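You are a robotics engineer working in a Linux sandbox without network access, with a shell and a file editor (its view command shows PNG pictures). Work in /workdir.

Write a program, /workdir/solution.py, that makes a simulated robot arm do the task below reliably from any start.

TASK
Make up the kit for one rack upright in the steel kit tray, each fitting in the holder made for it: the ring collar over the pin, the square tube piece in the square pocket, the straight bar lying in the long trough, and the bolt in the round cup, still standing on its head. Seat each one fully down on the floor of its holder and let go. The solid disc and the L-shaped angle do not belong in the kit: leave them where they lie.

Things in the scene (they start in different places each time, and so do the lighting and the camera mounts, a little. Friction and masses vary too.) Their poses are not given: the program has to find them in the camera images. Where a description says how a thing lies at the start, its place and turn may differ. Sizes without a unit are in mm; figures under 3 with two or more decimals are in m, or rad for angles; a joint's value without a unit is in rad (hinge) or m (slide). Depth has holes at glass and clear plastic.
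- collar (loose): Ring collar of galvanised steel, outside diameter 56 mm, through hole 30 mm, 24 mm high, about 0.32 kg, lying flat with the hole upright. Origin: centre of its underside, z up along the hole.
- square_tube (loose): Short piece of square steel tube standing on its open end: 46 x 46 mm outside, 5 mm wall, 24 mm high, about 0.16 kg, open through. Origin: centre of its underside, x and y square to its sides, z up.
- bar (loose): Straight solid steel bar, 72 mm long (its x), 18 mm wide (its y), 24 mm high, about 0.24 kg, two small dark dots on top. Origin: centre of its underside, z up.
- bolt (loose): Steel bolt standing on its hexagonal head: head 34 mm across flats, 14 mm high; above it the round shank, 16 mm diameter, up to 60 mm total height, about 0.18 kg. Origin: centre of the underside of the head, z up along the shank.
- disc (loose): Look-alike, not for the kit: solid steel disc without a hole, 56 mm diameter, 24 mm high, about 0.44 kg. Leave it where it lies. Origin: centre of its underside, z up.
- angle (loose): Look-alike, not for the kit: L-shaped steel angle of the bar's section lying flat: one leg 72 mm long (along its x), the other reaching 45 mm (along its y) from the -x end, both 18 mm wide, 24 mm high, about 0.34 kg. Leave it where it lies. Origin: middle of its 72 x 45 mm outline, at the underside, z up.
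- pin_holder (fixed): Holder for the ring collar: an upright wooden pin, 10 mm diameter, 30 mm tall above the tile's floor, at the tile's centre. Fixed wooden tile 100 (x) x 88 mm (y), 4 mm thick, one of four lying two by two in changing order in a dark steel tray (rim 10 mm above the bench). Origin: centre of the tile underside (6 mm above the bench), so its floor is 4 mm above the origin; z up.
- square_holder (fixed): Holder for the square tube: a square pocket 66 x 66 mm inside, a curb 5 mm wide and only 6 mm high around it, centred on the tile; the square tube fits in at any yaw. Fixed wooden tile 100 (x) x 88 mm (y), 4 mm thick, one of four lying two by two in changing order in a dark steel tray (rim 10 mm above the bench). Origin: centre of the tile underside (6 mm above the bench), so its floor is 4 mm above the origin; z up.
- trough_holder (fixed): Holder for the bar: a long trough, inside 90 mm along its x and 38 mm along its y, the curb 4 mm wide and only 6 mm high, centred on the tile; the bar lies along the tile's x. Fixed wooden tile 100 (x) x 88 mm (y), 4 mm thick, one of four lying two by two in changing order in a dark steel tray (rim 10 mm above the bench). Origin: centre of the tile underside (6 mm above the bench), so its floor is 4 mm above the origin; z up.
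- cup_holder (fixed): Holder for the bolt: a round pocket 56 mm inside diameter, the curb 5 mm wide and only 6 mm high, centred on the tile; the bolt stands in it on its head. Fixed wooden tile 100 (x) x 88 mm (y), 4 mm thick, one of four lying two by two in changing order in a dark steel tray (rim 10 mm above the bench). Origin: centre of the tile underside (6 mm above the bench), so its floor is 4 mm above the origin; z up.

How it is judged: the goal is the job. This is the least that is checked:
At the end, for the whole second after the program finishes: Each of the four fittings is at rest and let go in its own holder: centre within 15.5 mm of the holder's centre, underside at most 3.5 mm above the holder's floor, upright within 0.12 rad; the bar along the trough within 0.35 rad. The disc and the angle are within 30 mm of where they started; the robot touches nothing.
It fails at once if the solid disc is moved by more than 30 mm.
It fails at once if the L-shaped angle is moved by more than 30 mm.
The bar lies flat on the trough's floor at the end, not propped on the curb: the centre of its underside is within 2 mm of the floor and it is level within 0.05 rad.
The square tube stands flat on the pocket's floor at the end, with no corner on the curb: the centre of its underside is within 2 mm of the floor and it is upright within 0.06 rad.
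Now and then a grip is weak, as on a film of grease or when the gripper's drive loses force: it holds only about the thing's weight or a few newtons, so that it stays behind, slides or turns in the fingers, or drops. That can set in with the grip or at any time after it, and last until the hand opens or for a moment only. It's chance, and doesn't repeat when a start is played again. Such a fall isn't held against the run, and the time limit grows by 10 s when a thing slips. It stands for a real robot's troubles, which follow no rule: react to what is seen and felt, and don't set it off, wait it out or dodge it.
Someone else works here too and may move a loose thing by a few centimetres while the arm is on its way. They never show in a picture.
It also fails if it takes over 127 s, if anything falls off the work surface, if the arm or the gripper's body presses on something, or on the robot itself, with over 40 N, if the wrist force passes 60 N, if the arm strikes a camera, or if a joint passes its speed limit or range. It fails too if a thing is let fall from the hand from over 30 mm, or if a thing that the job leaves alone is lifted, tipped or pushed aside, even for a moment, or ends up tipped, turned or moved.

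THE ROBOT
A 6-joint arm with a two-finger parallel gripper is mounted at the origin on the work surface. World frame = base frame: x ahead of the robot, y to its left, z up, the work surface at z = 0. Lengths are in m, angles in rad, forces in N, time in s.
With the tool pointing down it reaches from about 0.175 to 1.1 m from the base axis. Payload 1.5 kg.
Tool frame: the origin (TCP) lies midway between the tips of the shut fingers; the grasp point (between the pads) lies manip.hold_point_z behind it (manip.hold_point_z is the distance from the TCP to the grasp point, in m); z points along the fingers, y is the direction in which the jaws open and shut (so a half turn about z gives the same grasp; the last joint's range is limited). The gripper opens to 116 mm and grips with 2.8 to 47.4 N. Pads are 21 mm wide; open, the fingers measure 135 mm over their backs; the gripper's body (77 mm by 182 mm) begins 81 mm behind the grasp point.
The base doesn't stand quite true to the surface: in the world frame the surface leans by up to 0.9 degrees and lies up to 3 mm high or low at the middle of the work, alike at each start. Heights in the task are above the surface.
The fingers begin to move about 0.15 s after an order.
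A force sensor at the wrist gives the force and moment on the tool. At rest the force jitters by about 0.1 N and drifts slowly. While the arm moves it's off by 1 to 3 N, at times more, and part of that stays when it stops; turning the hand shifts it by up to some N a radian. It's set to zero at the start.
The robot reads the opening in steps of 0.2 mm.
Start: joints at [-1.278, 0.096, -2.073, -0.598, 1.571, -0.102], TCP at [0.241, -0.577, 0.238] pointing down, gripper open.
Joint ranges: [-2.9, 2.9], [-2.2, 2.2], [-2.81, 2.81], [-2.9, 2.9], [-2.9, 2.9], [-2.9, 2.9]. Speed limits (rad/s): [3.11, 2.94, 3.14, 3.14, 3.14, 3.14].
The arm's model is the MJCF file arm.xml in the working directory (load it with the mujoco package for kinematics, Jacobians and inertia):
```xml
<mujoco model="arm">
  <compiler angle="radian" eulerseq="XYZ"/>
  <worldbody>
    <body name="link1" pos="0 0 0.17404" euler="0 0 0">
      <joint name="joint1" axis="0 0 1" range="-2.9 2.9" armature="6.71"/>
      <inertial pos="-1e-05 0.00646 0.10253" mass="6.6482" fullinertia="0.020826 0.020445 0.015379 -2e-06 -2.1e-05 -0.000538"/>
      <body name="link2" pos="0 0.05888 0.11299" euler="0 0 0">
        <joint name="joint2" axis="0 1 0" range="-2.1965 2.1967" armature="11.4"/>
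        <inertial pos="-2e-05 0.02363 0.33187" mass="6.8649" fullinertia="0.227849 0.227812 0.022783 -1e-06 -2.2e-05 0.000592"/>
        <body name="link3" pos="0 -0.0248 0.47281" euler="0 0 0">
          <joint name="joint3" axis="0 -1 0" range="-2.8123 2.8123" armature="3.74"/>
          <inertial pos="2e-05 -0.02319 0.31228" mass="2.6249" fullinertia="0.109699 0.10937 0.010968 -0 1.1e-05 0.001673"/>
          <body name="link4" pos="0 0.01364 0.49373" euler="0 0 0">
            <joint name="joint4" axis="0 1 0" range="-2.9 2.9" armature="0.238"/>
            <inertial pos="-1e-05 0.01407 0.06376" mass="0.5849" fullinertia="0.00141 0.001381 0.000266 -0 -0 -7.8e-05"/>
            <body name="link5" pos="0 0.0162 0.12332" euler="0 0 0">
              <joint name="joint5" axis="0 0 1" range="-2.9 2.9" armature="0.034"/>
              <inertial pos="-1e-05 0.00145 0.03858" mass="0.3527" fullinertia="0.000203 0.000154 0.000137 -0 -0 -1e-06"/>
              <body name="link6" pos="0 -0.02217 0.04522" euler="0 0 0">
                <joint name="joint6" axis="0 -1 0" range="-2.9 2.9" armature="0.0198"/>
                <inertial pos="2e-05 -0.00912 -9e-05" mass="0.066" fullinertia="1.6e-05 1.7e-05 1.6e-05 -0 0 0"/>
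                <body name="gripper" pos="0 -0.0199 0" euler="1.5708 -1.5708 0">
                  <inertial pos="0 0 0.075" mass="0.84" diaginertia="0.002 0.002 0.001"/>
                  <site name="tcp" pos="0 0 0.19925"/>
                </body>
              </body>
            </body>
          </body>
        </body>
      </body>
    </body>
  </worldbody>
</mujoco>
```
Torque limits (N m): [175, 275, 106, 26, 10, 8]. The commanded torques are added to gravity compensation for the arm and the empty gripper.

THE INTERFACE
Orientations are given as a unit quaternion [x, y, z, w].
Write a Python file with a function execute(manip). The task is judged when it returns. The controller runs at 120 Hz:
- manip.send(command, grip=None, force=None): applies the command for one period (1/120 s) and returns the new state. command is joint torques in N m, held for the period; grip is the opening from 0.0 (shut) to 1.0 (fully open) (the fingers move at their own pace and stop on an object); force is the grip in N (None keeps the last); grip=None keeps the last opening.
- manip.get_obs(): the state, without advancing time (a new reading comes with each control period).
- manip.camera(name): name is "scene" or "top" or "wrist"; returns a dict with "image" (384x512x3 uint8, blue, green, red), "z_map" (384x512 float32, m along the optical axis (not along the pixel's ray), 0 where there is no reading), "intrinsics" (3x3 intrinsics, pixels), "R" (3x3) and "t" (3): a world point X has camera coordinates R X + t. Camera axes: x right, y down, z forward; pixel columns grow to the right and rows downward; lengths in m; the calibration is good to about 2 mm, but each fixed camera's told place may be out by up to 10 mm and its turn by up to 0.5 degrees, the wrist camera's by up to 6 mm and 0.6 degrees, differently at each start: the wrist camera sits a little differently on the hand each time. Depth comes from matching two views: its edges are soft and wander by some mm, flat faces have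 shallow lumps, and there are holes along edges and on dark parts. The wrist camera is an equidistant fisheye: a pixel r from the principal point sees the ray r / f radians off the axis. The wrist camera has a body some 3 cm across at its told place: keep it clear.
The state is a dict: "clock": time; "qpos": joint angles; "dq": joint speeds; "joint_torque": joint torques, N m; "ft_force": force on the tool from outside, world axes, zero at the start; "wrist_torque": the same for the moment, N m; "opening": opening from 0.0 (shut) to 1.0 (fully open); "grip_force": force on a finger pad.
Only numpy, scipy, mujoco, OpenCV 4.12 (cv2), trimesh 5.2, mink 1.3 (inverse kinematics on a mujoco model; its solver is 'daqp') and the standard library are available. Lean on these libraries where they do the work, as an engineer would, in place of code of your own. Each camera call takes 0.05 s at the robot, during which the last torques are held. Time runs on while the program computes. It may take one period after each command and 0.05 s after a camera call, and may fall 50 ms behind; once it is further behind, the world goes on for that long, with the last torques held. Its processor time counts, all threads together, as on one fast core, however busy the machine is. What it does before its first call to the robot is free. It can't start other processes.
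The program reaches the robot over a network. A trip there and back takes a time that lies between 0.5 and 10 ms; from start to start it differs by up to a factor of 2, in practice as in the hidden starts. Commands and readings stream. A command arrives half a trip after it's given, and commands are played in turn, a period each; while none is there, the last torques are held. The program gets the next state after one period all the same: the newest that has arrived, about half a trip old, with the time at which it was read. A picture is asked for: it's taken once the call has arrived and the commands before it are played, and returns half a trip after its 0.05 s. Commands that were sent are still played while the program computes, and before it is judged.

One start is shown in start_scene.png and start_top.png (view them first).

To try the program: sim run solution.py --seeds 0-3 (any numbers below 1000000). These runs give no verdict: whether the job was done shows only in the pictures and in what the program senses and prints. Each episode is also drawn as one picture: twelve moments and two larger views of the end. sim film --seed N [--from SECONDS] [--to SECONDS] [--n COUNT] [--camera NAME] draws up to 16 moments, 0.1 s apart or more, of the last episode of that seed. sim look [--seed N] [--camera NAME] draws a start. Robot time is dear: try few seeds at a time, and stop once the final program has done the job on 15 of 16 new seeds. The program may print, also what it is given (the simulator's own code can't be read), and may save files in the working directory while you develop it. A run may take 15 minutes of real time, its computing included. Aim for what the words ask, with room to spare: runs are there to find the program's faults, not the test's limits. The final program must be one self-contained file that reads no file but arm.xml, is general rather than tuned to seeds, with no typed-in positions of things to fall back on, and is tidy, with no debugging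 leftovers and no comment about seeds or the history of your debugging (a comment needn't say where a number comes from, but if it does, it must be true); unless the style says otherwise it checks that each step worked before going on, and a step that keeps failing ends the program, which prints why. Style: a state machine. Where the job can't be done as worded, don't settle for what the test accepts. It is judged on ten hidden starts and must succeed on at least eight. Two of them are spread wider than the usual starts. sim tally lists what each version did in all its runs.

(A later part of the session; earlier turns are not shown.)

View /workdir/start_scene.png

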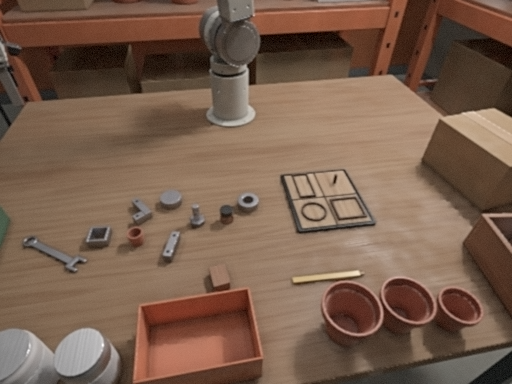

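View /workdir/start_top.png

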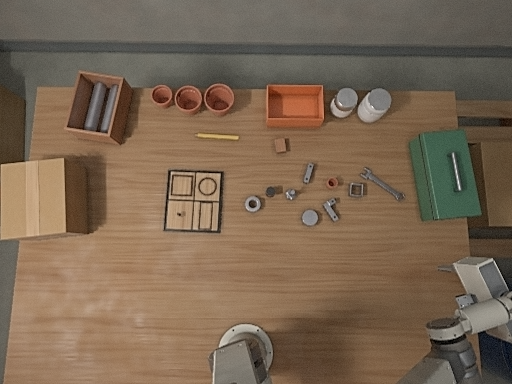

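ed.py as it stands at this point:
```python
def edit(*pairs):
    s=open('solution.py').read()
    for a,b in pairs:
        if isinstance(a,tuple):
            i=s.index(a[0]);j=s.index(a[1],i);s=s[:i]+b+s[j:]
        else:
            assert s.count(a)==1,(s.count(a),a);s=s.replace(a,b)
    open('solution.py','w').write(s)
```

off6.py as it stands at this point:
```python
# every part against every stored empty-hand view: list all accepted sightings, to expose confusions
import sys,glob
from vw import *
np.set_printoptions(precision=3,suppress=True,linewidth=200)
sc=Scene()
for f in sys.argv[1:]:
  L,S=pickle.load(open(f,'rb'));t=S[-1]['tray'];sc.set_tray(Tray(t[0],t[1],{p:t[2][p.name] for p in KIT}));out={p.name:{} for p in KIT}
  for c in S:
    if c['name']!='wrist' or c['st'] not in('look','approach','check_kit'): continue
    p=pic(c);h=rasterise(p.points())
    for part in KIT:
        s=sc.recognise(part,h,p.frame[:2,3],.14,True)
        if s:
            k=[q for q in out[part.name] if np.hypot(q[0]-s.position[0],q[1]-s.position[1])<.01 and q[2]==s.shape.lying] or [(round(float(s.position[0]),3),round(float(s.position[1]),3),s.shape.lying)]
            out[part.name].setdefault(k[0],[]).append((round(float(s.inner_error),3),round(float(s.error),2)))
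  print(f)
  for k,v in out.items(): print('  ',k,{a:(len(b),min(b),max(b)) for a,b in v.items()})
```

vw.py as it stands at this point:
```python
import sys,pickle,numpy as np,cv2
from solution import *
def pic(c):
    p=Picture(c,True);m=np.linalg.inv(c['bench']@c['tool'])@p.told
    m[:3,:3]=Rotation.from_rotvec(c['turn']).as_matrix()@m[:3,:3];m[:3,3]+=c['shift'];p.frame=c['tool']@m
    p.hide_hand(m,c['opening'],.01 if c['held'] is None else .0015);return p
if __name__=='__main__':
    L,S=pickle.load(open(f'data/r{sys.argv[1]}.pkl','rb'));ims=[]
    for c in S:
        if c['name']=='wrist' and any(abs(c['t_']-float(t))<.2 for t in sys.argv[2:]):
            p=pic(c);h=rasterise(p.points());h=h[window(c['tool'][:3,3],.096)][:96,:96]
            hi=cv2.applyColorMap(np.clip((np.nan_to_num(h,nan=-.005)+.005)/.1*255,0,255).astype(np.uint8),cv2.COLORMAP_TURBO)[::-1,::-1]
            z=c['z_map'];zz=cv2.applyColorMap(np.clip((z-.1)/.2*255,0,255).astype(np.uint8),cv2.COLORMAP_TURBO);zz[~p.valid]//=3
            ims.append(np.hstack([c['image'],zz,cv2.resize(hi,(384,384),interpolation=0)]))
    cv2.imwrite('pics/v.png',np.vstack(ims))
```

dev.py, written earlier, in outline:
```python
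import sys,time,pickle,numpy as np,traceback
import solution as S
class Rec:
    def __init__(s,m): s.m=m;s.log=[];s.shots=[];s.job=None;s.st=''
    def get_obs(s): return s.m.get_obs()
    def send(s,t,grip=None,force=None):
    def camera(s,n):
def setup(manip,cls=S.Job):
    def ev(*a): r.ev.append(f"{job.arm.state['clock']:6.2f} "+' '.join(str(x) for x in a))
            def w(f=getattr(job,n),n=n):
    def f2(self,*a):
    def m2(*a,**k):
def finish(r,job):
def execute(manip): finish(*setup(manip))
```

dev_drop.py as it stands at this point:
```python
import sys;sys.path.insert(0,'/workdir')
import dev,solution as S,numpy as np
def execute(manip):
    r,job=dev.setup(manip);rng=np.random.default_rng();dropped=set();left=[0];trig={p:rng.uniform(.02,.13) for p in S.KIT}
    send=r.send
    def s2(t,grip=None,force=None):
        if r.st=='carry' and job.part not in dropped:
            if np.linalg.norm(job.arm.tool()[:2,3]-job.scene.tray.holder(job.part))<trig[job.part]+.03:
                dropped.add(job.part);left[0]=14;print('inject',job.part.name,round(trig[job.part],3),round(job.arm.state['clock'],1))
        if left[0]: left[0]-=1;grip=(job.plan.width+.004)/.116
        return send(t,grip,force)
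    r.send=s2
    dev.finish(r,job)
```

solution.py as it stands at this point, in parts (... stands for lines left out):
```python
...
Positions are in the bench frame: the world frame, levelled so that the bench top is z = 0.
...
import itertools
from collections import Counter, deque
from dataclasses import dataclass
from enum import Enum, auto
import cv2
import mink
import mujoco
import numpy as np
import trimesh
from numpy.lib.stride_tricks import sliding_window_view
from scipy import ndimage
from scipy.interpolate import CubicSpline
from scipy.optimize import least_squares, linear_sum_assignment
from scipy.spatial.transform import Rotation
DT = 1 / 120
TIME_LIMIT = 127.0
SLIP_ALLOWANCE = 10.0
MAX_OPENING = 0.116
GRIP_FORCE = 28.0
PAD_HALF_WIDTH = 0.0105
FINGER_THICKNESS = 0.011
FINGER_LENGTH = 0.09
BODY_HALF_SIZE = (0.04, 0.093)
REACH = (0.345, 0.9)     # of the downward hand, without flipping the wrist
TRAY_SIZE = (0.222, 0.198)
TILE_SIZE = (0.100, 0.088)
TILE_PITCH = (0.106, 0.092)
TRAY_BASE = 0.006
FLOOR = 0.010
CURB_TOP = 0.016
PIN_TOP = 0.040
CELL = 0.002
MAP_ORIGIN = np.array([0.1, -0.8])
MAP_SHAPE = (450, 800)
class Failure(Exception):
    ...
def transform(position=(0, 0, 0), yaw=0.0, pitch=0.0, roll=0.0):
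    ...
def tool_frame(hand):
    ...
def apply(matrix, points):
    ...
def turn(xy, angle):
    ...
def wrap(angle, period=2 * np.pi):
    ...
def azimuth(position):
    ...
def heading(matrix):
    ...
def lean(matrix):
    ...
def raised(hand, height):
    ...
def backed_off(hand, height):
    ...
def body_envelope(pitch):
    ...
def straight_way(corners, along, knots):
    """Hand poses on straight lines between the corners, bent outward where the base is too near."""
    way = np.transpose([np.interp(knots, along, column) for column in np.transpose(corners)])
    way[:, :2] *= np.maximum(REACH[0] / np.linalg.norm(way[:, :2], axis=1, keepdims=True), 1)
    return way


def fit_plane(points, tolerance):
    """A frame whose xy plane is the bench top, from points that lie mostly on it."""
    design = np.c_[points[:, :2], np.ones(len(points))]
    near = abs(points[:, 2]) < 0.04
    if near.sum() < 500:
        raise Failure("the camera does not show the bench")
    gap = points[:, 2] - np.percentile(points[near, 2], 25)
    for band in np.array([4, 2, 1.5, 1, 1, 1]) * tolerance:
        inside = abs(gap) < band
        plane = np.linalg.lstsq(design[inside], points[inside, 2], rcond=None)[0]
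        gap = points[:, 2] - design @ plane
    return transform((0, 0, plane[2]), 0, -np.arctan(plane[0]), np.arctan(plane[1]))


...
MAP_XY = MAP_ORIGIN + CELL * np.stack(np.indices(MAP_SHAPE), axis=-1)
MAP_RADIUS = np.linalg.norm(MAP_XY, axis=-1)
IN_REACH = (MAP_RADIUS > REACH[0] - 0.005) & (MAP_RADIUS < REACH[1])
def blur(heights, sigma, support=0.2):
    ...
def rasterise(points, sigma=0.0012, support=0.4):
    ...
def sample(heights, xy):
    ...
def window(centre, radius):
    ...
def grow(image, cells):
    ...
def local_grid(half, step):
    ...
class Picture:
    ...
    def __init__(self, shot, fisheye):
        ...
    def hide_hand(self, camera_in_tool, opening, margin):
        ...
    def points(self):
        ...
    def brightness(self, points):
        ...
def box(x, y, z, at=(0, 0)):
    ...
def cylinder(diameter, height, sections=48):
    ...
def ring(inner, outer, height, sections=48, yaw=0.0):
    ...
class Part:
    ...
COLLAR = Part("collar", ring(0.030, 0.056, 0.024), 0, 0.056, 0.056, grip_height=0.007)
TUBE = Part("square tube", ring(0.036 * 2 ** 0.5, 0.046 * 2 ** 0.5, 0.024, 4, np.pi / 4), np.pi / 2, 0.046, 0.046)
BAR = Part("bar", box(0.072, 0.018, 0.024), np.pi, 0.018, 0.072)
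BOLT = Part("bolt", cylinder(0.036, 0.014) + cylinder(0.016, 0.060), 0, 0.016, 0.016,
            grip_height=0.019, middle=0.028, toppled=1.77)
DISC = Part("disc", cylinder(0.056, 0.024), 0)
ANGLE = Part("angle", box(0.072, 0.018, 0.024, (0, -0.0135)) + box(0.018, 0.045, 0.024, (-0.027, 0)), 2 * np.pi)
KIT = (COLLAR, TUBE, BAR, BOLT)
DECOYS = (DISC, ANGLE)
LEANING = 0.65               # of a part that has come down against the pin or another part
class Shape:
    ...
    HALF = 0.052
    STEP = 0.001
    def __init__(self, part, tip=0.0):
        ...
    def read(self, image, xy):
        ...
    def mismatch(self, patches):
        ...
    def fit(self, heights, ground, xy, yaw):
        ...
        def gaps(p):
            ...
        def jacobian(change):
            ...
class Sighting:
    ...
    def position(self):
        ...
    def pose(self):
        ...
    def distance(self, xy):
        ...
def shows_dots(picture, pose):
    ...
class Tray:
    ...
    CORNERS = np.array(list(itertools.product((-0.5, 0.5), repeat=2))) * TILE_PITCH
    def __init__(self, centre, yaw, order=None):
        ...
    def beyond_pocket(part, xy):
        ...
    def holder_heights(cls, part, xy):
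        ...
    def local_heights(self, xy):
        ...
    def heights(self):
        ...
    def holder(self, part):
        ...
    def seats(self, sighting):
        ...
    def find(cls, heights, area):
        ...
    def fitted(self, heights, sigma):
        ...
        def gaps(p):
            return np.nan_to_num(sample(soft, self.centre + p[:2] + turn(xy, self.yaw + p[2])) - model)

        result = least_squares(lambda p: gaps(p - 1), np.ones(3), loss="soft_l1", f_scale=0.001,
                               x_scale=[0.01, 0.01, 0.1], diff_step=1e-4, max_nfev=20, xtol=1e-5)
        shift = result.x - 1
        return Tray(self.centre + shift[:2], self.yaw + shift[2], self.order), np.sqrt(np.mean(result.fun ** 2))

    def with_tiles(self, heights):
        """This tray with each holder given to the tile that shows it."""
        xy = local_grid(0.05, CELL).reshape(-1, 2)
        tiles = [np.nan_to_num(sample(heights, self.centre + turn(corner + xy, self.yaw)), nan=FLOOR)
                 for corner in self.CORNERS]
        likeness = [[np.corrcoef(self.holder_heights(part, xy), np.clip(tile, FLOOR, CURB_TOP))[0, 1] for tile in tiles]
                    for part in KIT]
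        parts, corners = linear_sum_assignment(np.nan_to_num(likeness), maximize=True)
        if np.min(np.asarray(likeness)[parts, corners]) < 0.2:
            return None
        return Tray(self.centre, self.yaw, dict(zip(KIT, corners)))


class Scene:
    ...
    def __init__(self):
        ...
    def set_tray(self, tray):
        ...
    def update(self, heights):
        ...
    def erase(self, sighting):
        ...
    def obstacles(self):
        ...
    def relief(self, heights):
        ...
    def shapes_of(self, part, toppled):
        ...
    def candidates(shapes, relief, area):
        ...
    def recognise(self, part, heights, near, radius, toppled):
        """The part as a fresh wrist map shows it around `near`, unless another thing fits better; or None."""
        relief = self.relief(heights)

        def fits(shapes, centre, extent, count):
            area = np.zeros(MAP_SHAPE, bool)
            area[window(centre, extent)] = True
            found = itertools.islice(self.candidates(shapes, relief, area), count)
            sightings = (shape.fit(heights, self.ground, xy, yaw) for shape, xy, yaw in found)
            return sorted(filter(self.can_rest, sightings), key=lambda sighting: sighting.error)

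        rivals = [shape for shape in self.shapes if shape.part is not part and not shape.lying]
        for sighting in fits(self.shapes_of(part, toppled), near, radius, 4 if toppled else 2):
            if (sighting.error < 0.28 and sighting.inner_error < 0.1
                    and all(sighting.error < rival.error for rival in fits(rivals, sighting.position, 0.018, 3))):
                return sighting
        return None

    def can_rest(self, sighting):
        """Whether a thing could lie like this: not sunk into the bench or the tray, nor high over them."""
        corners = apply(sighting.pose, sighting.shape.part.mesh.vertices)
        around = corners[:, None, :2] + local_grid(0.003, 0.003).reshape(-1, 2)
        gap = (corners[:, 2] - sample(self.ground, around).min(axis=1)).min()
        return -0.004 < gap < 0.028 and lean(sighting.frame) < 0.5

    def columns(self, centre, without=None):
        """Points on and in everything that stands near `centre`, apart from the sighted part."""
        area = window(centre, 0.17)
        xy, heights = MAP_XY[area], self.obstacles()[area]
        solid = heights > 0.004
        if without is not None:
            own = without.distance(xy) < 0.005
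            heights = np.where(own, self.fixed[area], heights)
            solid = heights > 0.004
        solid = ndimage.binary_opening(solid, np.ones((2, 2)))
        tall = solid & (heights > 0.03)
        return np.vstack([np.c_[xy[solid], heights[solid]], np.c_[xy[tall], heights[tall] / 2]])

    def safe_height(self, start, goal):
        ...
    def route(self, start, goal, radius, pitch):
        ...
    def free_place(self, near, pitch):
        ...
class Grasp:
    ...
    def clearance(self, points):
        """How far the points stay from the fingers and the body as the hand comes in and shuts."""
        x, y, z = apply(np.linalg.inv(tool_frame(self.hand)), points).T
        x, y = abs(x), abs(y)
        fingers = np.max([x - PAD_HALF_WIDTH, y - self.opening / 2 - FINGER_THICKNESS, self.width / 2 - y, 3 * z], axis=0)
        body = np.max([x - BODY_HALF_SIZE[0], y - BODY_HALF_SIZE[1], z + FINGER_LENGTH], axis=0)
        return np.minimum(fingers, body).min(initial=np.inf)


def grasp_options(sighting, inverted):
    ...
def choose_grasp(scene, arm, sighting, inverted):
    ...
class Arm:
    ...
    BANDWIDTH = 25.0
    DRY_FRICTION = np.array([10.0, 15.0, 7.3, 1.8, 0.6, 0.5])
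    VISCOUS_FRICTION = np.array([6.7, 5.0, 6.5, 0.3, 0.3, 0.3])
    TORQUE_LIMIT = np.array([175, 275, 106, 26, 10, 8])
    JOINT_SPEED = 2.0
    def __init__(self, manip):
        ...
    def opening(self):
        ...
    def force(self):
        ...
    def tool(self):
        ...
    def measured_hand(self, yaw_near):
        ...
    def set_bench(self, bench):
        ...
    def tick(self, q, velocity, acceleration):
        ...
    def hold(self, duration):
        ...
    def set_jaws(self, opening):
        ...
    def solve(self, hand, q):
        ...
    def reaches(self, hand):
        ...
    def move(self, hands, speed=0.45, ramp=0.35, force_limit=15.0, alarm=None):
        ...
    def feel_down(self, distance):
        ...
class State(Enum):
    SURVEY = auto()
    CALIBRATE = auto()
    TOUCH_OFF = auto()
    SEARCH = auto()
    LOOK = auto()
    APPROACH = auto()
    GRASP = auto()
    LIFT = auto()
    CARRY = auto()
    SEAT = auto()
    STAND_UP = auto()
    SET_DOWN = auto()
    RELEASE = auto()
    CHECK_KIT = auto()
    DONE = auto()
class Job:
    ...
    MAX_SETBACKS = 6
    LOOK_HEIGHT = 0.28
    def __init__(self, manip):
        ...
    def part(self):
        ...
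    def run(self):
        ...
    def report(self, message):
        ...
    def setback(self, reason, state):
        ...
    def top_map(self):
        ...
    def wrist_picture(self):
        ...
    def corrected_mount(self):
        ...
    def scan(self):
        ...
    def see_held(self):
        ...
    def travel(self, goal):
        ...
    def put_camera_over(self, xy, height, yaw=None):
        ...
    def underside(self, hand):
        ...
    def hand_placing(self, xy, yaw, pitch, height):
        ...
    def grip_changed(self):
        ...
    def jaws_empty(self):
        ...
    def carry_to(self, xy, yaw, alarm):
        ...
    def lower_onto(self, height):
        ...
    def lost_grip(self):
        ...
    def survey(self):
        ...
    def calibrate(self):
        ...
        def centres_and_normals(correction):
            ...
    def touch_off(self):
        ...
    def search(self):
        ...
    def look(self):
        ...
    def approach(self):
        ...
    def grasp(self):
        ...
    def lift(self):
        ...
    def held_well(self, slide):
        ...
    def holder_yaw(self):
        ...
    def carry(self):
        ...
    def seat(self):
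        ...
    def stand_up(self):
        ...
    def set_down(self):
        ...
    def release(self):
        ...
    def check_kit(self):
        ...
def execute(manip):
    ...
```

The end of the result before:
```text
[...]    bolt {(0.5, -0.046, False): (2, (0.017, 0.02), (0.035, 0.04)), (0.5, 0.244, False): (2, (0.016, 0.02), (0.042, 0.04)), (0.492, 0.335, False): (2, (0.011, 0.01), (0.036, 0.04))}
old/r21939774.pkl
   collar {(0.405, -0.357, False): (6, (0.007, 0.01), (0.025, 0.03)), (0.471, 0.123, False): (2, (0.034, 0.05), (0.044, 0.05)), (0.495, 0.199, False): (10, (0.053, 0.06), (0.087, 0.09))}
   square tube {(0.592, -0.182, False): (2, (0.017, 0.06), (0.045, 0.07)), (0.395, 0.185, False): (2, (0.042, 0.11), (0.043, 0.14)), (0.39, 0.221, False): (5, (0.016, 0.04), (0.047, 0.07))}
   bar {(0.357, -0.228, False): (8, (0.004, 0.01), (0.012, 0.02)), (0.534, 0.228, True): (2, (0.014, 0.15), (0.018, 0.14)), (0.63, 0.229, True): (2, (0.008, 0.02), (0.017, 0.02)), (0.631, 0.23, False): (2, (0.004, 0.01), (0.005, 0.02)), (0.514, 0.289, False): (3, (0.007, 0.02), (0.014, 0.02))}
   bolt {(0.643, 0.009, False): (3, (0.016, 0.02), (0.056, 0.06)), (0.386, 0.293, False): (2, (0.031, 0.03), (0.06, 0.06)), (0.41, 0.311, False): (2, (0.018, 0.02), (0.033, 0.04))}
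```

```bash
cd /workdir; python - <<'E'
from ed import edit
edit(
("        relief = self.relief(heights)\n\n","        relief = self.relief(heights)\n        on_pin = (grow(self.fixed, 2) > CURB_TOP + 0.01) & (heights < PIN_TOP + 0.004)\n        heights = np.where(on_pin, np.nan, heights)\n\n"),
("if shape.part is not part and not shape.lying]","if shape.part is not part]"),
)
E
OMP_NUM_THREADS=1 python off6.py old/r21939359.pkl old/r21935776.pkl old/r21907511.pkl
sed 's/trig={p:rng.uniform(.02,.13) for p in S.KIT}/trig={S.COLLAR:.049,S.TUBE:rng.uniform(.0,.1),S.BAR:-1,S.BOLT:rng.uniform(.05,.2)}/' dev_drop.py > dev_drop2.py; sim run dev_drop2.py --seeds 11 | grep -v dots; grep -v "fit \(angle\|disc\)" data/r*.txt | sed -n '/ 17\.[0-9]* /,/ 36\./p' | head -60
```

```bash
cd /workdir; sed -n '/^class State/,$p' solution.py
```

```text
old/r21939359.pkl
   collar {(0.592, -0.301, False): (2, (0.01, 0.01), (0.028, 0.03)), (0.496, 0.391, False): (2, (0.022, 0.03), (0.04, 0.04)), (0.511, 0.426, False): (7, (0.007, 0.01), (0.054, 0.06))}
   square tube {(0.62, -0.219, False): (4, (0.014, 0.04), (0.043, 0.07)), (0.389, 0.337, False): (2, (0.041, 0.11), (0.057, 0.09)), (0.389, 0.355, False): (9, (0.018, 0.05), (0.091, 0.11))}
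   bar {(0.68, -0.066, False): (3, (0.005, 0.01), (0.007, 0.02)), (0.635, -0.032, False): (2, (0.004, 0.01), (0.005, 0.02)), (0.422, 0.405, True): (2, (0.009, 0.02), (0.016, 0.02)), (0.268, 0.386, True): (1, (0.007, 0.01), (0.007, 0.01)), (0.268, 0.386, False): (2, (0.004, 0.01), (0.006, 0.02)), (0.407, 0.446, False): (2, (0.005, 0.02), (0.013, 0.02))}
   bolt {(0.5, -0.046, False): (2, (0.017, 0.02), (0.035, 0.04)), (0.5, 0.244, False): (2, (0.016, 0.02), (0.042, 0.04)), (0.492, 0.335, False): (2, (0.011, 0.01), (0.036, 0.04))}
old/r21935776.pkl
   collar {(0.694, -0.141, False): (2, (0.01, 0.02), (0.017, 0.02)), (0.504, 0.219, True): (8, (0.016, 0.02), (0.024, 0.03))}
   square tube {(0.392, -0.419, False): (1, (0.018, 0.06), (0.018, 0.06))}
   bar {(0.549, -0.069, False): (6, (0.01, 0.03), (0.015, 0.03))}
   bolt {}
old/r21907511.pkl
   collar {(0.539, -0.142, False): (1, (0.031, 0.03), (0.031, 0.03))}
   square tube {(0.498, -0.204, True): (1, (0.095, 0.17), (0.095, 0.17))}
   bar {(0.537, 0.058, False): (3, (0.005, 0.02), (0.008, 0.03)), (0.536, 0.059, True): (2, (0.01, 0.02), (0.022, 0.03)), (0.564, 0.297, False): (1, (0.007, 0.02), (0.007, 0.02))}
   bolt {(0.629, -0.224, False): (1, (0.015, 0.02), (0.015, 0.02)), (0.509, -0.387, True): (1, (0.02, 0.03), (0.02, 0.03)), (0.503, -0.386, False): (2, (0.016, 0.02), (0.042, 0.04)), (0.459, 0.314, False): (2, (0.024, 0.03), (0.04, 0.04))}
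seed 11: ran (88.27 s, 0.91 s of it while the program computed)
  peaks (forces smoothed over 0.04 s; joint_speed as a share of its limit): {'wrist_N': 18.56, 'joint_speed': 0.64}
  printed:
    inject collar 0.049 16.8
      17.2 s  the collar shifted in the fingers
      17.9 s  the collar slipped out of the fingers
      26.4 s  the collar had toppled and was put down anew
      37.0 s  the collar is seated
    inject square tube 0.026 46.0
      46.3 s  the square tube shifted in the fingers
      47.2 s  the square tube slipped out of the fingers
      47.8 s  the square tube is seated
      59.0 s  the bar is seated
      65.3 s  the bolt shifted in the fingers
    inject bolt 0.154 74.7
      75.1 s  the bolt shifted in the fingers
      85.7 s  the bolt is seated
      86.5 s  complete
    tag 21960617 mount [ 0.0042 -0.0001 -0.0021] [0.0069 0.0017 0.    ] bench [0.009  0.0013 1.    ] 0.0020444849580825734
seed 11 drawn, picture: /workdir/pics/film_23_11.png
1 run
 17.07     stopped [ 0.5015  0.218   0.0604  0.7838 -0.0002] [ 0.2931 -0.97   -0.0388] under 0.0531
 17.18 ## the collar shifted in the fingers
 17.18 SET_DOWN collar [ 0.5015  0.218   0.0604  0.7838 -0.0002]
 17.24     stopped [ 0.5016  0.218   0.0604  0.7839 -0.0003] [ 0.0721 -0.2287  0.22  ] under 0.0531
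 17.90 ## the collar slipped out of the fingers
 17.90 LOOK collar [ 0.5016  0.218   0.1     0.7839 -0.0003]
 18.56     fit collar lying [0.5049 0.22   0.0092] yaw -0.785 lean 0.009 err 0.022 [ 0.0177 -0.0231]
 18.56     fit collar lying [0.4981 0.2249 0.0043] yaw 2.394 lean 0.407 err 0.154 [ 0.0108 -0.0182]
 18.56     fit collar lying [ 0.5216  0.2265 -0.0147] yaw 0.003 lean 0.412 err 0.177 [ 0.0343 -0.0166]
 18.56     fit collar lying [ 0.4975  0.2046 -0.0132] yaw 1.589 lean 0.564 err 0.165 [ 0.0103 -0.0385]
 18.56     fit square tube lying [0.4966 0.228  0.0103] yaw 2.294 lean 0.182 err 0.192 [ 0.0855 -0.133 ]
 18.56     fit square tube lying [ 0.5227  0.2238 -0.007 ] yaw -0.154 lean 0.469 err 0.211 [ 0.1116 -0.1373]
 18.56     fit square tube lying [0.5061 0.2192 0.0165] yaw -0.769 lean 0.040 err 0.279 [ 0.095  -0.1418]
 18.56 APPROACH collar [0.4579 0.1636 0.1006 0.7839 0.    ]
 20.15 GRASP collar [ 0.5158  0.2088  0.0816 -0.7851  0.3267]
 21.88 LIFT collar [ 0.5048  0.2198  0.0357 -0.7851  0.3267]
 22.49 STAND_UP collar [ 0.5048  0.2198  0.0707 -0.7851  0.3267]
 26.42     stopped [ 0.4684  0.1258  0.0125 -1.307  -0.3272] [-1.7416  0.483   4.7172] under -0.0001
 26.42 ## the collar had toppled and was put down anew
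 26.42 RELEASE collar [ 0.4684  0.1258  0.0125 -1.307  -0.3272]
 27.46 LOOK collar [ 0.4635  0.1438  0.0675 -1.307  -0.3272]
 28.17     fit collar  [0.4683 0.1267 0.0002] yaw -0.007 lean 0.005 err 0.015 [-0.019  -0.1164]
 28.17     fit collar lying [ 0.4706  0.117  -0.014 ] yaw -1.322 lean 0.611 err 0.073 [-0.0166 -0.1261]
 28.17     fit collar lying [ 0.4629  0.1423 -0.0308] yaw 1.884 lean 0.013 err 0.076 [-0.0243 -0.1008]
 28.17     fit collar lying [ 0.4694  0.11   -0.0314] yaw 1.631 lean 0.018 err 0.074 [-0.0179 -0.1331]
 28.17     fit square tube lying [ 0.4694  0.1201 -0.0067] yaw -1.323 lean 0.470 err 0.152 [ 0.0582 -0.241 ]
 28.17 APPROACH collar [ 0.4428  0.1907  0.1006 -1.307   0.    ]
 29.38     fit collar  [0.4681 0.1262 0.0002] yaw 0.000 lean 0.007 err 0.031 [-0.0191 -0.1169]
 29.38     fit square tube lying [ 0.4715  0.1329 -0.0057] yaw 1.392 lean 0.481 err 0.155 [ 0.0604 -0.2281]
 29.38 GRASP collar [ 0.4683  0.1267  0.0472 -1.316   0.    ]
 30.98 LIFT collar [ 0.4683  0.1267  0.0072 -1.316   0.    ]
 31.57     fit collar  [0.4688 0.1268 0.022 ] yaw -0.007 lean 0.007 err 0.049 [-0.0185 -0.1163]
 31.57 CARRY collar [ 0.4683  0.1267  0.0292 -1.316   0.    ]
 33.17     fit collar  [0.4874 0.2422 0.0522] yaw 0.430 lean 0.002 err 0.065 [ 0.0001 -0.0009]
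 33.17 SEAT collar [ 0.4872  0.2432  0.0594 -1.1372  0.    ]
 35.31     stopped [ 0.4872  0.2435  0.0173 -1.1374  0.0001] [-0.8044 -0.3209  2.2836] under 0.0099
 35.31 RELEASE collar [ 0.4872  0.2435  0.0173 -1.1374  0.0001]
 36.34 LOOK collar [ 0.4872  0.2435  0.0723 -1.1374  0.0001]
```

```text
class State(Enum):
    SURVEY = auto()
    CALIBRATE = auto()
    TOUCH_OFF = auto()
    SEARCH = auto()
    LOOK = auto()
    APPROACH = auto()
    GRASP = auto()
    LIFT = auto()
    CARRY = auto()
    SEAT = auto()
    STAND_UP = auto()
    SET_DOWN = auto()
    RELEASE = auto()
    CHECK_KIT = auto()
    DONE = auto()


class Job:
    """Each state is the method of the same name; it checks its own work and returns the next state."""

    MAX_SETBACKS = 6
    LOOK_HEIGHT = 0.28

    def __init__(self, manip):
        self.scene = Scene()
        self.arm = Arm(manip)
        self.manip = manip
        self.mount_shift = np.zeros(3)      # corrections to the wrist camera's told pose, in the tool frame
        self.mount_turn = np.zeros(3)
        self.top_shift = np.zeros(2)
        self.time_limit = TIME_LIMIT
        self.setbacks = Counter()
        self.todo = deque(KIT)
        self.fallen = set()                 # parts that may no longer be upright
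        self.ruled_out = []
        self.expected = None                # where to look for the current part
        self.sighting = None
        self.inverted = False
        self.plan = None                    # the Grasp
        self.held = None                    # frame of the sighted shape in the tool frame, while it is held

    @property
    def part(self):
        return self.todo[0]

    def run(self):
        state = State.SURVEY
        while state is not State.DONE:
            if self.arm.state["clock"] > self.time_limit - 4 and self.held is None:
                raise Failure("time has run out")
            state = getattr(self, state.name.lower())()

    def report(self, message):
        print(f"{self.arm.state['clock']:6.1f} s  {message}")

    def setback(self, reason, state):
        """Note a failed step and go on with `state`, unless this step keeps failing."""
        self.report(reason)
        self.setbacks[reason] += 1
        if self.setbacks[reason] >= self.MAX_SETBACKS:
            raise Failure(f"{reason}, {self.MAX_SETBACKS} times")
        return state

    # -- seeing

    def top_map(self):
        points = Picture(self.manip.camera("top"), fisheye=False).points()
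        reachable = points[(points[:, 0] > 0.2) & (np.linalg.norm(points[:, :2], axis=1) < 0.75)]
        points = apply(np.linalg.inv(fit_plane(reachable[::5], 0.005)), points) + np.r_[self.top_shift, 0]
        points[:, 2] = np.maximum(points[:, 2], -0.05)
        return rasterise(points[points[:, 2] < 0.22], 0.002, 0.12)

    def wrist_picture(self):
        self.arm.hold(0.12)
        tool = self.arm.tool()
        picture = Picture(self.manip.camera("wrist"), fisheye=True)
        self.mount = np.linalg.inv(self.arm.bench @ tool) @ picture.told
        picture.frame = tool @ self.corrected_mount()
        picture.hide_hand(self.corrected_mount(), self.arm.opening, 0.01 if self.held is None else 0.0015)
        return picture

    def corrected_mount(self):
        mount = self.mount.copy()
        mount[:3, :3] = Rotation.from_rotvec(self.mount_turn).as_matrix() @ mount[:3, :3]
        mount[:3, 3] += self.mount_shift
        return mount

    def scan(self):
        """A wrist picture and its height map, which also updates the scene."""
        picture = self.wrist_picture()
        heights = rasterise(picture.points())
        self.scene.update(heights)
        return picture, heights

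    def see_held(self):
        """Measure how the part sits between the fingers; False if it is not seen there."""
        heights = rasterise(self.wrist_picture().points())
        tool = self.arm.tool()
        frame = tool @ self.held
        beside = np.linalg.norm(MAP_XY - frame[:2, 3], axis=-1) > self.sighting.shape.radius + 0.015
        self.scene.update(np.where(beside, heights, np.nan))
        level = frame[2, 3] - 0.004
        seen = self.sighting.shape.fit(np.maximum(heights, level), np.full(MAP_SHAPE, level), frame[:2, 3], heading(frame))
        if seen.error > 0.35:
            return False
        # The jaws centre the part and square it up; it can only slide along them and swing about them.
        x, _, z = apply(np.linalg.inv(tool), seen.position)
        swing = np.arcsin(seen.frame[:3, 2] @ tool[:3, 0])
        swing = swing if abs(swing) > 0.06 else 0.0
        quarter = np.pi / 2 * np.round((heading(seen.frame) - heading(tool)) / (np.pi / 2))
        self.held = transform((x, 0, z), roll=np.pi) @ transform(pitch=swing) @ transform(yaw=quarter)
        return True

    # -- moving

    def travel(self, goal):
        """Take the empty hand to `goal`, over everything on the way."""
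        start = self.arm.hand
        height = self.scene.safe_height(start, goal)
        corners = [raised(hand, height - hand[2]) for hand in (start, goal) if hand[2] < height]
        if not self.arm.move(corners + [goal]):
            raise Failure("the hand bumped into something on its way")

    def put_camera_over(self, xy, height, yaw=None):
        if yaw is None:
            yaw = azimuth(xy) + np.clip(self.arm.hand[3] - azimuth(xy), -1.6, 1.6)
        hand = np.r_[np.r_[xy[:2], height] - transform(yaw=yaw, roll=np.pi)[:3, :3] @ self.mount[:3, 3], yaw, 0]
        hand[2] = max(hand[2], self.scene.safe_height(hand, hand))
        self.travel(hand)

    def underside(self, hand):
        """Height of the held part's lowest point with the hand at this pose."""
        shape = self.sighting.shape
        return apply(tool_frame(hand) @ self.held @ shape.rest, shape.part.mesh.vertices)[:, 2].min()

    def hand_placing(self, xy, yaw, pitch, height):
        """The hand pose that brings the held part over `xy` with its lowest point at `height`."""
        hand = np.array([0, 0, 0, yaw, pitch])
        middle = apply(tool_frame(hand) @ self.held @ self.sighting.shape.rest, np.array([0, 0, 0.012]))
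        hand[:3] = np.r_[xy - middle[:2], height - self.underside(hand)]
        return hand

    def grip_changed(self):
        return abs(self.arm.opening - self.gripped_width) > 0.002 or self.arm.state["grip_force"] < 0.8 * GRIP_FORCE

    def jaws_empty(self):
        return self.arm.opening < self.plan.width - 0.008

    def carry_to(self, xy, yaw, alarm):
        """Carry the part until it hangs over `xy`; False if it slipped or bumped on the way."""
        start = self.arm.hand
        middle = apply(tool_frame(start) @ self.held, np.array([0, 0, 0.012]))
        radius = max(self.sighting.shape.radius, self.plan.width / 2 + FINGER_THICKNESS + 0.003)
        way = self.scene.route(middle[:2], xy, radius, start[4])[::2]
        hands = [self.hand_placing(point[:2], angle, start[4], point[2])
                 for point, angle in zip(way, np.linspace(start[3], yaw, len(way)))]
        if hands[0][2] > start[2] + 0.004 and not self.arm.move(hands[:1], 0.15, 0.25, 8.0, alarm):
            return False
        return self.arm.move(hands[1:], 0.25, 0.5, 10.0, alarm)

    def lower_onto(self, height):
        """Lower the part until it is felt to land; False if it lands well above `height`."""
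        gap = self.underside(self.arm.hand) - height
        if gap < 0.005 or self.arm.move([raised(self.arm.hand, 0.004 - gap)], 0.04, 0.2, 7.0, self.grip_changed):
            self.arm.feel_down(self.underside(self.arm.hand) - height + 0.002)
        return self.underside(self.arm.hand) < height + 0.0035

    def lost_grip(self):
        """The state to go on with after the part has shifted in the fingers or left them."""
        self.arm.hold(0.1)
        self.fallen.add(self.part)
        if not self.jaws_empty():
            return self.setback(f"the {self.part.name} shifted in the fingers", State.SET_DOWN)
        self.time_limit = TIME_LIMIT + SLIP_ALLOWANCE
        self.held = None
        self.expected = self.arm.hand[:2]
        self.arm.move([raised(self.arm.hand, max(0.1 - self.arm.hand[2], 0.02))], 0.2)
        self.arm.grip = MAX_OPENING
        return self.setback(f"the {self.part.name} slipped out of the fingers", State.LOOK)

    # -- states

    def survey(self):
        """Map the bench from the top camera and find the tray roughly."""
        self.arm.hold(0.05)
        self.scene.update(self.top_map())
        self.wrist_picture()
        self.scene.tray = Tray.find(self.scene.heights, IN_REACH)
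        return State.CALIBRATE

    def calibrate(self):
        """See the tray from two opposite turns of the hand: the views must agree, which corrects the mount."""
        rough = self.scene.tray
        views = []
        for twist in (-1.45, 1.45):
            self.put_camera_over(rough.centre, 0.33, azimuth(rough.centre) + twist)
            picture = self.wrist_picture()
            points = picture.points()
            off_tray = (abs(turn(points[:, :2] - rough.centre, -rough.yaw)) - np.divide(TRAY_SIZE, 2)).max(axis=1)
            plane = fit_plane(points[(off_tray > 0.03) & (off_tray < 0.16)][::4], 0.002)
            heights = rasterise(apply(np.linalg.inv(plane), points))
            tray = rough.fitted(heights, 0.008)[0].fitted(heights, 0.002)[0].with_tiles(heights)
            tray, error = tray.fitted(heights, 0.0015) if tray else (None, np.inf)
            if error > 0.002 or (views and tray.order != views[0][0].order):
                self.put_camera_over(np.array([rough.centre[0], rough.centre[1] - 0.4]), 0.45)
                return self.setback("the tray was not recognised", State.SURVEY)
            camera = np.linalg.inv(picture.frame)
            views.append((tray, picture, self.arm.tool(),
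                          apply(camera @ plane, np.r_[tray.centre, 0]), camera[:3, :3] @ plane[:3, 2]))

        def centres_and_normals(correction):
            self.mount_shift[:2], self.mount_turn[:2] = correction[:2], correction[2:]
            frames = [tool @ self.corrected_mount() for _, _, tool, _, _ in views]
            return np.array([np.r_[apply(frame, centre), frame[:3, :3] @ normal]
                             for frame, (*_, centre, normal) in zip(frames, views)])

        correction = least_squares(lambda c: np.subtract(*centres_and_normals(c)), np.zeros(4), gtol=1e-12).x
        centre, normal = np.split(centres_and_normals(correction).mean(axis=0), 2)
        level = transform((0, 0, centre @ normal / normal[2]), 0, np.arcsin(normal[0]), -np.arcsin(normal[1]))
        tray = Tray(apply(np.linalg.inv(level), centre)[:2], np.mean([view[0].yaw for view in views]), tray.order)
        self.arm.set_bench(self.arm.bench @ level)
        self.scene.set_tray(tray)

        self.top_shift = tray.centre - rough.centre
        self.scene.heights = ndimage.shift(self.scene.heights, np.rint(self.top_shift / CELL), order=0, cval=np.nan)
        for _, picture, tool, _, _ in views:
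            picture.frame = np.linalg.inv(level) @ tool @ self.corrected_mount()
            self.scene.update(rasterise(picture.points()))
        return State.TOUCH_OFF

    def touch_off(self):
        """Touch the floor of the square pocket with shut fingers: this gives the camera's true height."""
        pocket = self.scene.tray.holder(TUBE)
        self.arm.grip = 0.0
        above = np.r_[pocket, 0.07, azimuth(pocket), 0]
        self.travel(above)
        self.arm.set_jaws(0.0)
        if not (self.arm.move([raised(above, FLOOR + 0.010 - above[2])], 0.1, 0.25, 7.0) and self.arm.feel_down(0.02)):
            self.arm.move([above], 0.2)
            return self.setback("the floor of the pocket was not felt where it was seen", State.TOUCH_OFF)
        offset = self.arm.hand[2] - FLOOR
        self.mount_shift[2] -= offset
        self.arm.set_bench(self.arm.bench @ transform((0, 0, offset)))
        self.arm.move([above], 0.2, 0.25, np.inf)
        self.arm.grip = MAX_OPENING
        return State.SEARCH

    def search(self):
        """Choose the likeliest place for the current part on the map."""
        if not self.todo:
            return State.CHECK_KIT
        area = IN_REACH.copy()
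        for place in self.ruled_out:
            area[window(place, 0.02)] = False
        shapes = self.scene.shapes_of(self.part, self.part in self.fallen)
        found = next(self.scene.candidates(shapes, self.scene.relief(self.scene.heights), area), None)
        if found and len(self.ruled_out) < 3:
            self.expected = found[1]
            return State.LOOK
        side = -np.sign(self.scene.tray.centre[1])
        self.travel(np.array([0.2, 0.45 * side, 0.3, side * 1.1, 0]))
        self.arm.hold(0.1)
        self.scene.update(self.top_map())
        self.ruled_out = []
        return self.setback(f"the {self.part.name} was not found", State.SEARCH)

    def look(self):
        """Look straight down at the part: it is either seated or has to be taken."""
        part, fallen = self.part, self.part in self.fallen
        self.arm.grip = MAX_OPENING
        self.put_camera_over(self.expected, self.LOOK_HEIGHT)
        picture, heights = self.scan()
        self.sighting = self.scene.recognise(part, heights, self.expected, 0.08, fallen)
        if self.sighting is None:
            self.ruled_out.append(self.expected)
            return State.SEARCH
        self.ruled_out = []
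        off_centre = np.linalg.norm(self.sighting.position[:2] - self.expected)
        self.expected = self.sighting.position[:2]
        if off_centre > 0.04:
            return self.setback(f"the {part.name} lies away from where it was expected", State.LOOK)

        self.inverted = (part is BAR and fallen and not self.sighting.shape.lying
                         and not shows_dots(picture, self.sighting.pose))
        if self.scene.tray.seats(self.sighting) and not self.inverted:
            self.report(f"the {part.name} is seated")
            self.todo.popleft()
            return State.SEARCH
        return State.APPROACH

    def approach(self):
        """Hover over the part, ready to take it, and make sure that nothing has changed."""
        part = self.part
        self.plan = choose_grasp(self.scene, self.arm, self.sighting, self.inverted)
        if self.plan is None:
            self.todo.rotate(-1)
            return self.setback(f"there is no room for the fingers around the {part.name}", State.SEARCH)
        self.arm.grip = self.plan.opening
        hand = self.plan.hand
        self.travel(backed_off(hand, max(self.scene.safe_height(hand, hand) - hand[2], 0.04)))
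        self.arm.set_jaws(self.plan.opening)

        if hand[4]:
            if part is BAR and not self.inverted and not shows_dots(self.wrist_picture(), self.sighting.pose):
                self.sighting.frame = self.sighting.frame @ transform(yaw=np.pi)
                return self.setback("the bar's dots are on its other side", State.APPROACH)
            return State.GRASP

        _, heights = self.scan()
        before = self.sighting
        now = self.scene.recognise(part, heights, self.expected, 0.03, before.shape.lying)
        if (now is None or now.shape is not before.shape
                or np.linalg.norm(now.position - before.position) > 0.004
                or abs(wrap(heading(now.frame) - heading(before.frame), now.shape.period or 1e-9)) > 0.12
                or self.plan.clearance(self.scene.columns(hand, without=before)) < -0.0005):
            return self.setback(f"the {part.name} or a thing beside it has been moved", State.LOOK)
        return State.GRASP

    def grasp(self):
        """Reach down, shut the jaws and check that they stop at the part's width."""
        above = self.arm.hand
        if not self.arm.move([self.plan.hand], 0.045, 0.2, 6.0):
            self.arm.move([above], 0.15, 0.25, np.inf)
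            return self.setback(f"a finger met something on the way to the {self.part.name}", State.LOOK)
        self.arm.set_jaws(0.0)
        self.gripped_width = self.arm.opening
        if abs(self.gripped_width - self.plan.width) > 0.004:
            return self.setback(f"the jaws did not shut on the {self.part.name}", State.RELEASE)
        self.held = np.linalg.inv(self.arm.tool()) @ self.sighting.frame
        self.scene.erase(self.sighting)
        return State.LIFT

    def lift(self):
        """Lift the part a little and see that it has come along."""
        rise = 0.035 if self.part is COLLAR and self.scene.fixed[window(self.arm.hand, 0.04)].max() > CURB_TOP + 0.01 else 0.022
        if not self.arm.move([raised(self.arm.hand, rise)], 0.1, 0.25, 15.0, self.grip_changed):
            return self.lost_grip()
        if self.sighting.shape.lying or self.inverted:
            return State.STAND_UP
        return State.CARRY if self.held_well(0.003) else self.lost_grip()

    def held_well(self, slide):
        """Whether the part is seen in the fingers much as it was before."""
        before = self.held
        return (self.see_held() and abs(self.held[2, 3] - before[2, 3]) < slide
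                and abs(self.held[0, 2] - before[0, 2]) < 0.2)

    def holder_yaw(self):
        """The hand yaw nearest to the present one that lines the part up with its holder."""
        tray, yaw = self.scene.tray, self.arm.hand[3]
        outward = azimuth(tray.holder(self.part))
        if not self.part.period:
            return outward + np.clip(yaw - outward, -1.6, 1.6)
        aligned = yaw + wrap(tray.yaw - heading(tool_frame(self.arm.hand) @ self.held), self.part.period)
        options = aligned + self.part.period * np.arange(-2, 3)
        return min(options[abs(options - outward) < 2.1], key=lambda option: abs(option - yaw))

    def carry(self):
        """Carry the part to its holder and see how it sits in the fingers there."""
        if (self.carry_to(self.scene.tray.holder(self.part), self.holder_yaw(), self.grip_changed)
                and self.held_well(0.006)):
            return State.SEAT
        return self.lost_grip()

    def seat(self):
        """Line the part up and lower it until it is felt to stand on the holder's floor."""
        level = -np.arcsin(self.held[0, 2])
        above = self.hand_placing(self.scene.tray.holder(self.part), self.holder_yaw(), level,
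                                  self.underside(self.arm.hand))
        if self.arm.move([above], 0.05, 0.2, 8.0, self.grip_changed) and self.lower_onto(FLOOR):
            return State.RELEASE
        if self.grip_changed() or not (self.arm.move([above], 0.1, 0.25, np.inf, self.grip_changed)
                                       and self.held_well(0.006)):
            return self.lost_grip()
        return self.setback(f"the {self.part.name} stopped above its holder's floor", State.SEAT)

    def stand_up(self):
        """Take a toppled part to a free place, tip it upright and put it down."""
        place = self.scene.free_place(self.arm.hand, self.plan.hand[4] or self.part.toppled / 2)
        yaw = azimuth(place) + np.clip(self.arm.hand[3] - azimuth(place), -1.6, 1.6)
        if self.plan.hand[4] and np.linalg.norm(place) < 0.55:  # Near the base the hand can only lean sideways.
            yaw = azimuth(place) + np.copysign(np.pi / 2, yaw - azimuth(place))
        if not self.carry_to(place, yaw, self.grip_changed):
            return self.lost_grip()
        pitches = np.linspace(1, -1, 7) * self.plan.hand[4]
        if not self.arm.move([self.hand_placing(place, yaw, pitch, 0.025) for pitch in pitches],
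                             0.25, alarm=self.grip_changed):
            return self.lost_grip()
        self.lower_onto(0.0)
        return self.setback(f"the {self.part.name} had toppled and was put down anew", State.RELEASE)

    def set_down(self):
        """Put down a part that is held badly, so that it can be taken afresh."""
        hand = self.arm.hand
        below = self.scene.obstacles()[window(hand, self.sighting.shape.radius + 0.005)].max()
        over_holder = np.linalg.norm(hand[:2] - self.scene.tray.holder(self.part)) < 0.008
        if below > CURB_TOP + 0.004 and self.underside(hand) > below and not over_holder:
            self.carry_to(self.scene.free_place(hand, hand[4]), hand[3], self.jaws_empty)
            hand = self.arm.hand
        ground = self.scene.ground[window(hand, self.plan.width / 2 + FINGER_THICKNESS)]
        drop = min(self.underside(hand) - ground.min() + 0.001, hand[2] - ground.max() - 0.002)
        if drop > 0 and not self.jaws_empty():
            self.arm.move([raised(hand, -drop)], 0.025, 0.15, 6.0, self.jaws_empty)
        return self.lost_grip() if self.jaws_empty() else State.RELEASE

    def release(self):
        """Open the jaws and draw the hand back."""
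        self.arm.set_jaws(min(max(self.arm.opening + 0.012, self.plan.opening), MAX_OPENING))
        self.held = None
        self.expected = self.arm.hand[:2]
        self.arm.move([backed_off(self.arm.hand, 0.055)], 0.2, 0.25)
        return State.LOOK

    def check_kit(self):
        """Look at the whole kit once more, and take up again whatever is not seated."""
        tray = self.scene.tray
        self.put_camera_over(tray.centre, 0.33)
        _, heights = self.scan()
        for part in KIT:
            sighting = self.scene.recognise(part, heights, tray.holder(part), 0.02, False)
            if sighting is None or not tray.seats(sighting):
                self.todo.append(part)
                self.fallen.add(part)
                self.expected = tray.holder(part)
                return self.setback(f"the {part.name} does not look seated", State.LOOK)
        return State.DONE


def execute(manip):
    cv2.setNumThreads(1)
    job = Job(manip)
    try:
        job.run()
        job.report("the kit is complete")
    except Failure as failure:
        job.report(f"giving up: {failure}")
    job.arm.hold(0.3)
```

```bash
cd /workdir; python - <<'E'
from ed import edit
edit(
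("if shape.part is not part]","if shape.part is not part and not shape.lying]"),
("        return self.arm.opening < self.plan.width - 0.008\n",'        return self.arm.opening < self.plan.width - 0.008 and self.arm.state["grip_force"] < 1.0\n'),
('''        self.fallen.add(self.part)
        if not self.jaws_empty():''','''        self.fallen.add(self.part)
        if self.jaws_empty():
            self.arm.set_jaws(0.0)  # They may yet shut on something narrower.
        if not self.jaws_empty():'''),
("        self.mount_shift = np.zeros(3)      # corrections to the wrist camera's told pose, in the tool frame\n",
 "        self.home = self.arm.hand           # out of the top camera's way\n        self.mount = None                   # the wrist camera's told pose in the tool frame\n        self.mount_shift = np.zeros(3)      # and the corrections to it\n"),
("        self.top_shift = np.zeros(2)\n","        self.top_shift = np.zeros(2)        # correction to the top camera's map\n"),
("        self.ruled_out = []\n        self.expected = None ","        self.ruled_out = []                 # places where the current part was looked for in vain\n        self.expected = None "),
("        self.inverted = False\n        self.plan = None                    # the Grasp\n","        self.inverted = False               # the bar lies with its dots down\n        self.plan = None                    # the Grasp\n        self.gripped_width = None\n"),
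('''        side = -np.sign(self.scene.tray.centre[1])
        self.travel(np.array([0.2, 0.45 * side, 0.3, side * 1.1, 0]))
''','''        self.travel(raised(self.home, 0.03))
'''),
(("            tray = rough.fitted(","            camera = np.linalg"),'''            tray = (views[0][0] if views else rough).identified(heights)
            if tray is None or (views and tray.order != views[0][0].order):
                self.travel(raised(self.home, 0.03))
                return self.setback("the tray was not recognised", State.SURVEY)
'''),
("    def with_tiles(",'''    def identified(self, heights):
        """The exact place and tile order of this roughly known tray, or None if the map does not show it."""
        for quarter_turn in (0, np.pi / 2):
            tray = Tray(self.centre, self.yaw + quarter_turn)
            tray = tray.fitted(heights, 0.008)[0].fitted(heights, 0.002)[0].with_tiles(heights)
            if tray is not None:
                tray, error = tray.fitted(heights, 0.0015)
                if error < 0.0017:
                    return tray
        return None

    def with_tiles('''),
("        rise = 0.035 if self.part is COLLAR and self.scene.fixed[window(self.arm.hand, 0.04)].max() > CURB_TOP + 0.01 else 0.022\n",
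 "        at_pin = self.scene.fixed[window(self.arm.hand, 0.04)].max() > CURB_TOP + 0.01\n        rise = 0.035 if at_pin else 0.022\n"),
("        seen = self.sighting.shape.fit(np.maximum(heights, level), np.full(MAP_SHAPE, level), frame[:2, 3], heading(frame))\n",
 "        seen = self.sighting.shape.fit(np.maximum(heights, level), np.full(MAP_SHAPE, level),\n                                       frame[:2, 3], heading(frame))\n"),
("hand = np.array([0, 0, 0, yaw, pitch])","hand = np.array([0, 0, 0, yaw, pitch], float)"),
("        fingers = np.max([x - PAD_HALF_WIDTH, y - self.opening / 2 - FINGER_THICKNESS, self.width / 2 - y, 3 * z], axis=0)\n",
 "        across = np.maximum(y - self.opening / 2 - FINGER_THICKNESS, self.width / 2 - y)\n        fingers = np.max([x - PAD_HALF_WIDTH, across, 3 * z], axis=0)  # Heights are better known than outlines.\n"),
('''        solid = heights > 0.004
        if without is not None:
            own = without.distance(xy) < 0.005
            heights = np.where(own, self.fixed[area], heights)
            solid = heights > 0.004
        solid = ndimage.binary_opening(solid, np.ones((2, 2)))
''','''        heights = np.where(without.distance(xy) < 0.005, self.fixed[area], heights)
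        solid = ndimage.binary_opening(heights > 0.004, np.ones((2, 2)))
'''),("def columns(self, centre, without=None)","def columns(self, centre, without)"),
("def fit_plane(points, tolerance):","def fit_plane(points, tolerance):"),
)
E
awk 'length>120{print FILENAME": "FNR": "$0}' solution.py
cat > off7.py <<'E'
import glob,time
from vw import *
for f in sorted(glob.glob('old/r*.pkl')):
  L,S=pickle.load(open(f,'rb'))
  class J: top_shift=np.zeros(2)
  J.manip=type('m',(),dict(camera=lambda n:S[0]));r=Tray.find(Job.top_map(J),IN_REACH);o=[]
  for c in [c for c in S if c['st']=='calibrate']:
    P=pic(c).points();off=(abs(turn(P[:,:2]-r.centre,-r.yaw))-np.divide(TRAY_SIZE,2)).max(1)
    h=rasterise(apply(np.linalg.inv(fit_plane(P[(off>.03)&(off<.16)][::4],.002)),P))
    for q in (0,np.pi/2):
        t=Tray(r.centre,r.yaw+q).fitted(h,.008)[0].fitted(h,.002)[0].with_tiles(h);o.append(t and round(t.fitted(h,.0015)[1]*1000,2))
  print(f,r.centre,*o)
E
mv data/r* old; OMP_NUM_THREADS=1 python off7.py
cat > dev_hit.py <<'E'
import sys;sys.path.insert(0,'/workdir')
import dev,solution as S,numpy as np
class J(S.Job):
    n=0
    def grasp(self):
        self.n+=1
        if self.n>1: raise S.Failure('end of test')
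        d=np.r_[S.turn(np.array([0,.02]),self.plan.hand[3]),0,0,0]
        self.arm.move([self.arm.hand+d]);self.plan.hand=self.plan.hand+d
        return super().grasp()
def execute(manip): dev.finish(*dev.setup(manip,J))
E
sim run dev_hit.py --seeds 1 | head -5; tail -12 data/r*.txt
```

```text
solution.py: 812:             if finished and (np.linalg.norm(self.state["ft_force"] - resting_force) > force_limit or (alarm and alarm())):
old/r21825052.pkl [0.528 0.256] 1.07 None 1.11 None
old/r21838360.pkl [0.528 0.256] 1.1 None 1.11 None
old/r21839003.pkl [0.548 0.18 ] 1.27 None 1.19 None
old/r21847881.pkl [0.548 0.18 ] 1.27 None 1.19 None
old/r21852618.pkl [0.428 0.228] 1.14 None 1.1 None
old/r21870840.pkl [0.484 0.252] 1.32 None 1.34 None
old/r21871197.pkl [0.548 0.18 ] 1.27 None 1.19 None
old/r21871311.pkl [0.428 0.228] 1.16 None 1.13 None
old/r21871396.pkl [0.556 0.144] 1.12 None 1.13 None
old/r21878089.pkl [0.5   0.236] 1.18 None 1.28 None
old/r21889408.pkl [0.5   0.236] 1.23 None 1.34 None
old/r21907511.pkl [0.504 0.26 ] 1.41 None 1.36 None
old/r21915785.pkl [0.512 0.396] 1.24 None 1.2 None
old/r21916792.pkl [0.592 0.248] 1.08 None 1.02 None
old/r21935776.pkl [0.44  0.304] 1.19 None 1.21 None
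old/r21939359.pkl [0.452 0.396] 0.97 None 1.0 None
old/r21939774.pkl [0.456 0.256] 1.13 None 1.08 None
old/r21960617.pkl [0.44  0.304] 1.15 None 1.22 None
seed 1: ran (16.61 s, 0.33 s of it while the program computed)
  peaks (forces smoothed over 0.04 s; joint_speed as a share of its limit): {'wrist_N': 16.66, 'joint_speed': 0.64}
  printed:
      13.3 s  a finger met something on the way to the collar
    Traceback (most recent call last):
 13.26 LOOK collar [0.5221 0.082  0.0469 0.2618 0.    ]
 13.94     fit collar  [ 0.5285  0.0616 -0.0001] yaw -0.000 lean 0.007 err 0.009 [ 0.0361 -0.1201]
 13.94     fit collar  [0.452  0.0111 0.0002] yaw 0.000 lean 0.007 err 0.356 [-0.0404 -0.1705]
 13.94     fit disc  [ 0.5286  0.0616 -0.001 ] yaw 0.000 lean 0.006 err 0.222 
 13.94     fit angle  [ 0.5309  0.0667 -0.0099] yaw 2.561 lean 0.373 err 0.268 
 13.94     fit bar  [ 0.5448  0.07   -0.0046] yaw 2.037 lean 0.033 err 0.386 [ 0.077  -0.2003]
 13.94 APPROACH collar [0.4622 0.0372 0.1006 0.2618 0.    ]
 14.94     fit collar  [ 0.5282  0.0613 -0.0002] yaw 0.000 lean 0.011 err 0.031 [ 0.0358 -0.1203]
 14.94     fit disc  [ 0.528   0.0613 -0.0005] yaw 0.000 lean 0.001 err 0.176 
 14.94     fit angle  [ 0.5202  0.059  -0.0054] yaw -1.854 lean 0.214 err 0.272 
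 14.94     fit bar  [ 0.5083  0.0623 -0.0007] yaw 1.310 lean 0.013 err 0.386 [ 0.0405 -0.2079]
 14.94 GRASP collar [0.5286 0.0616 0.047  0.2618 0.    ]
```

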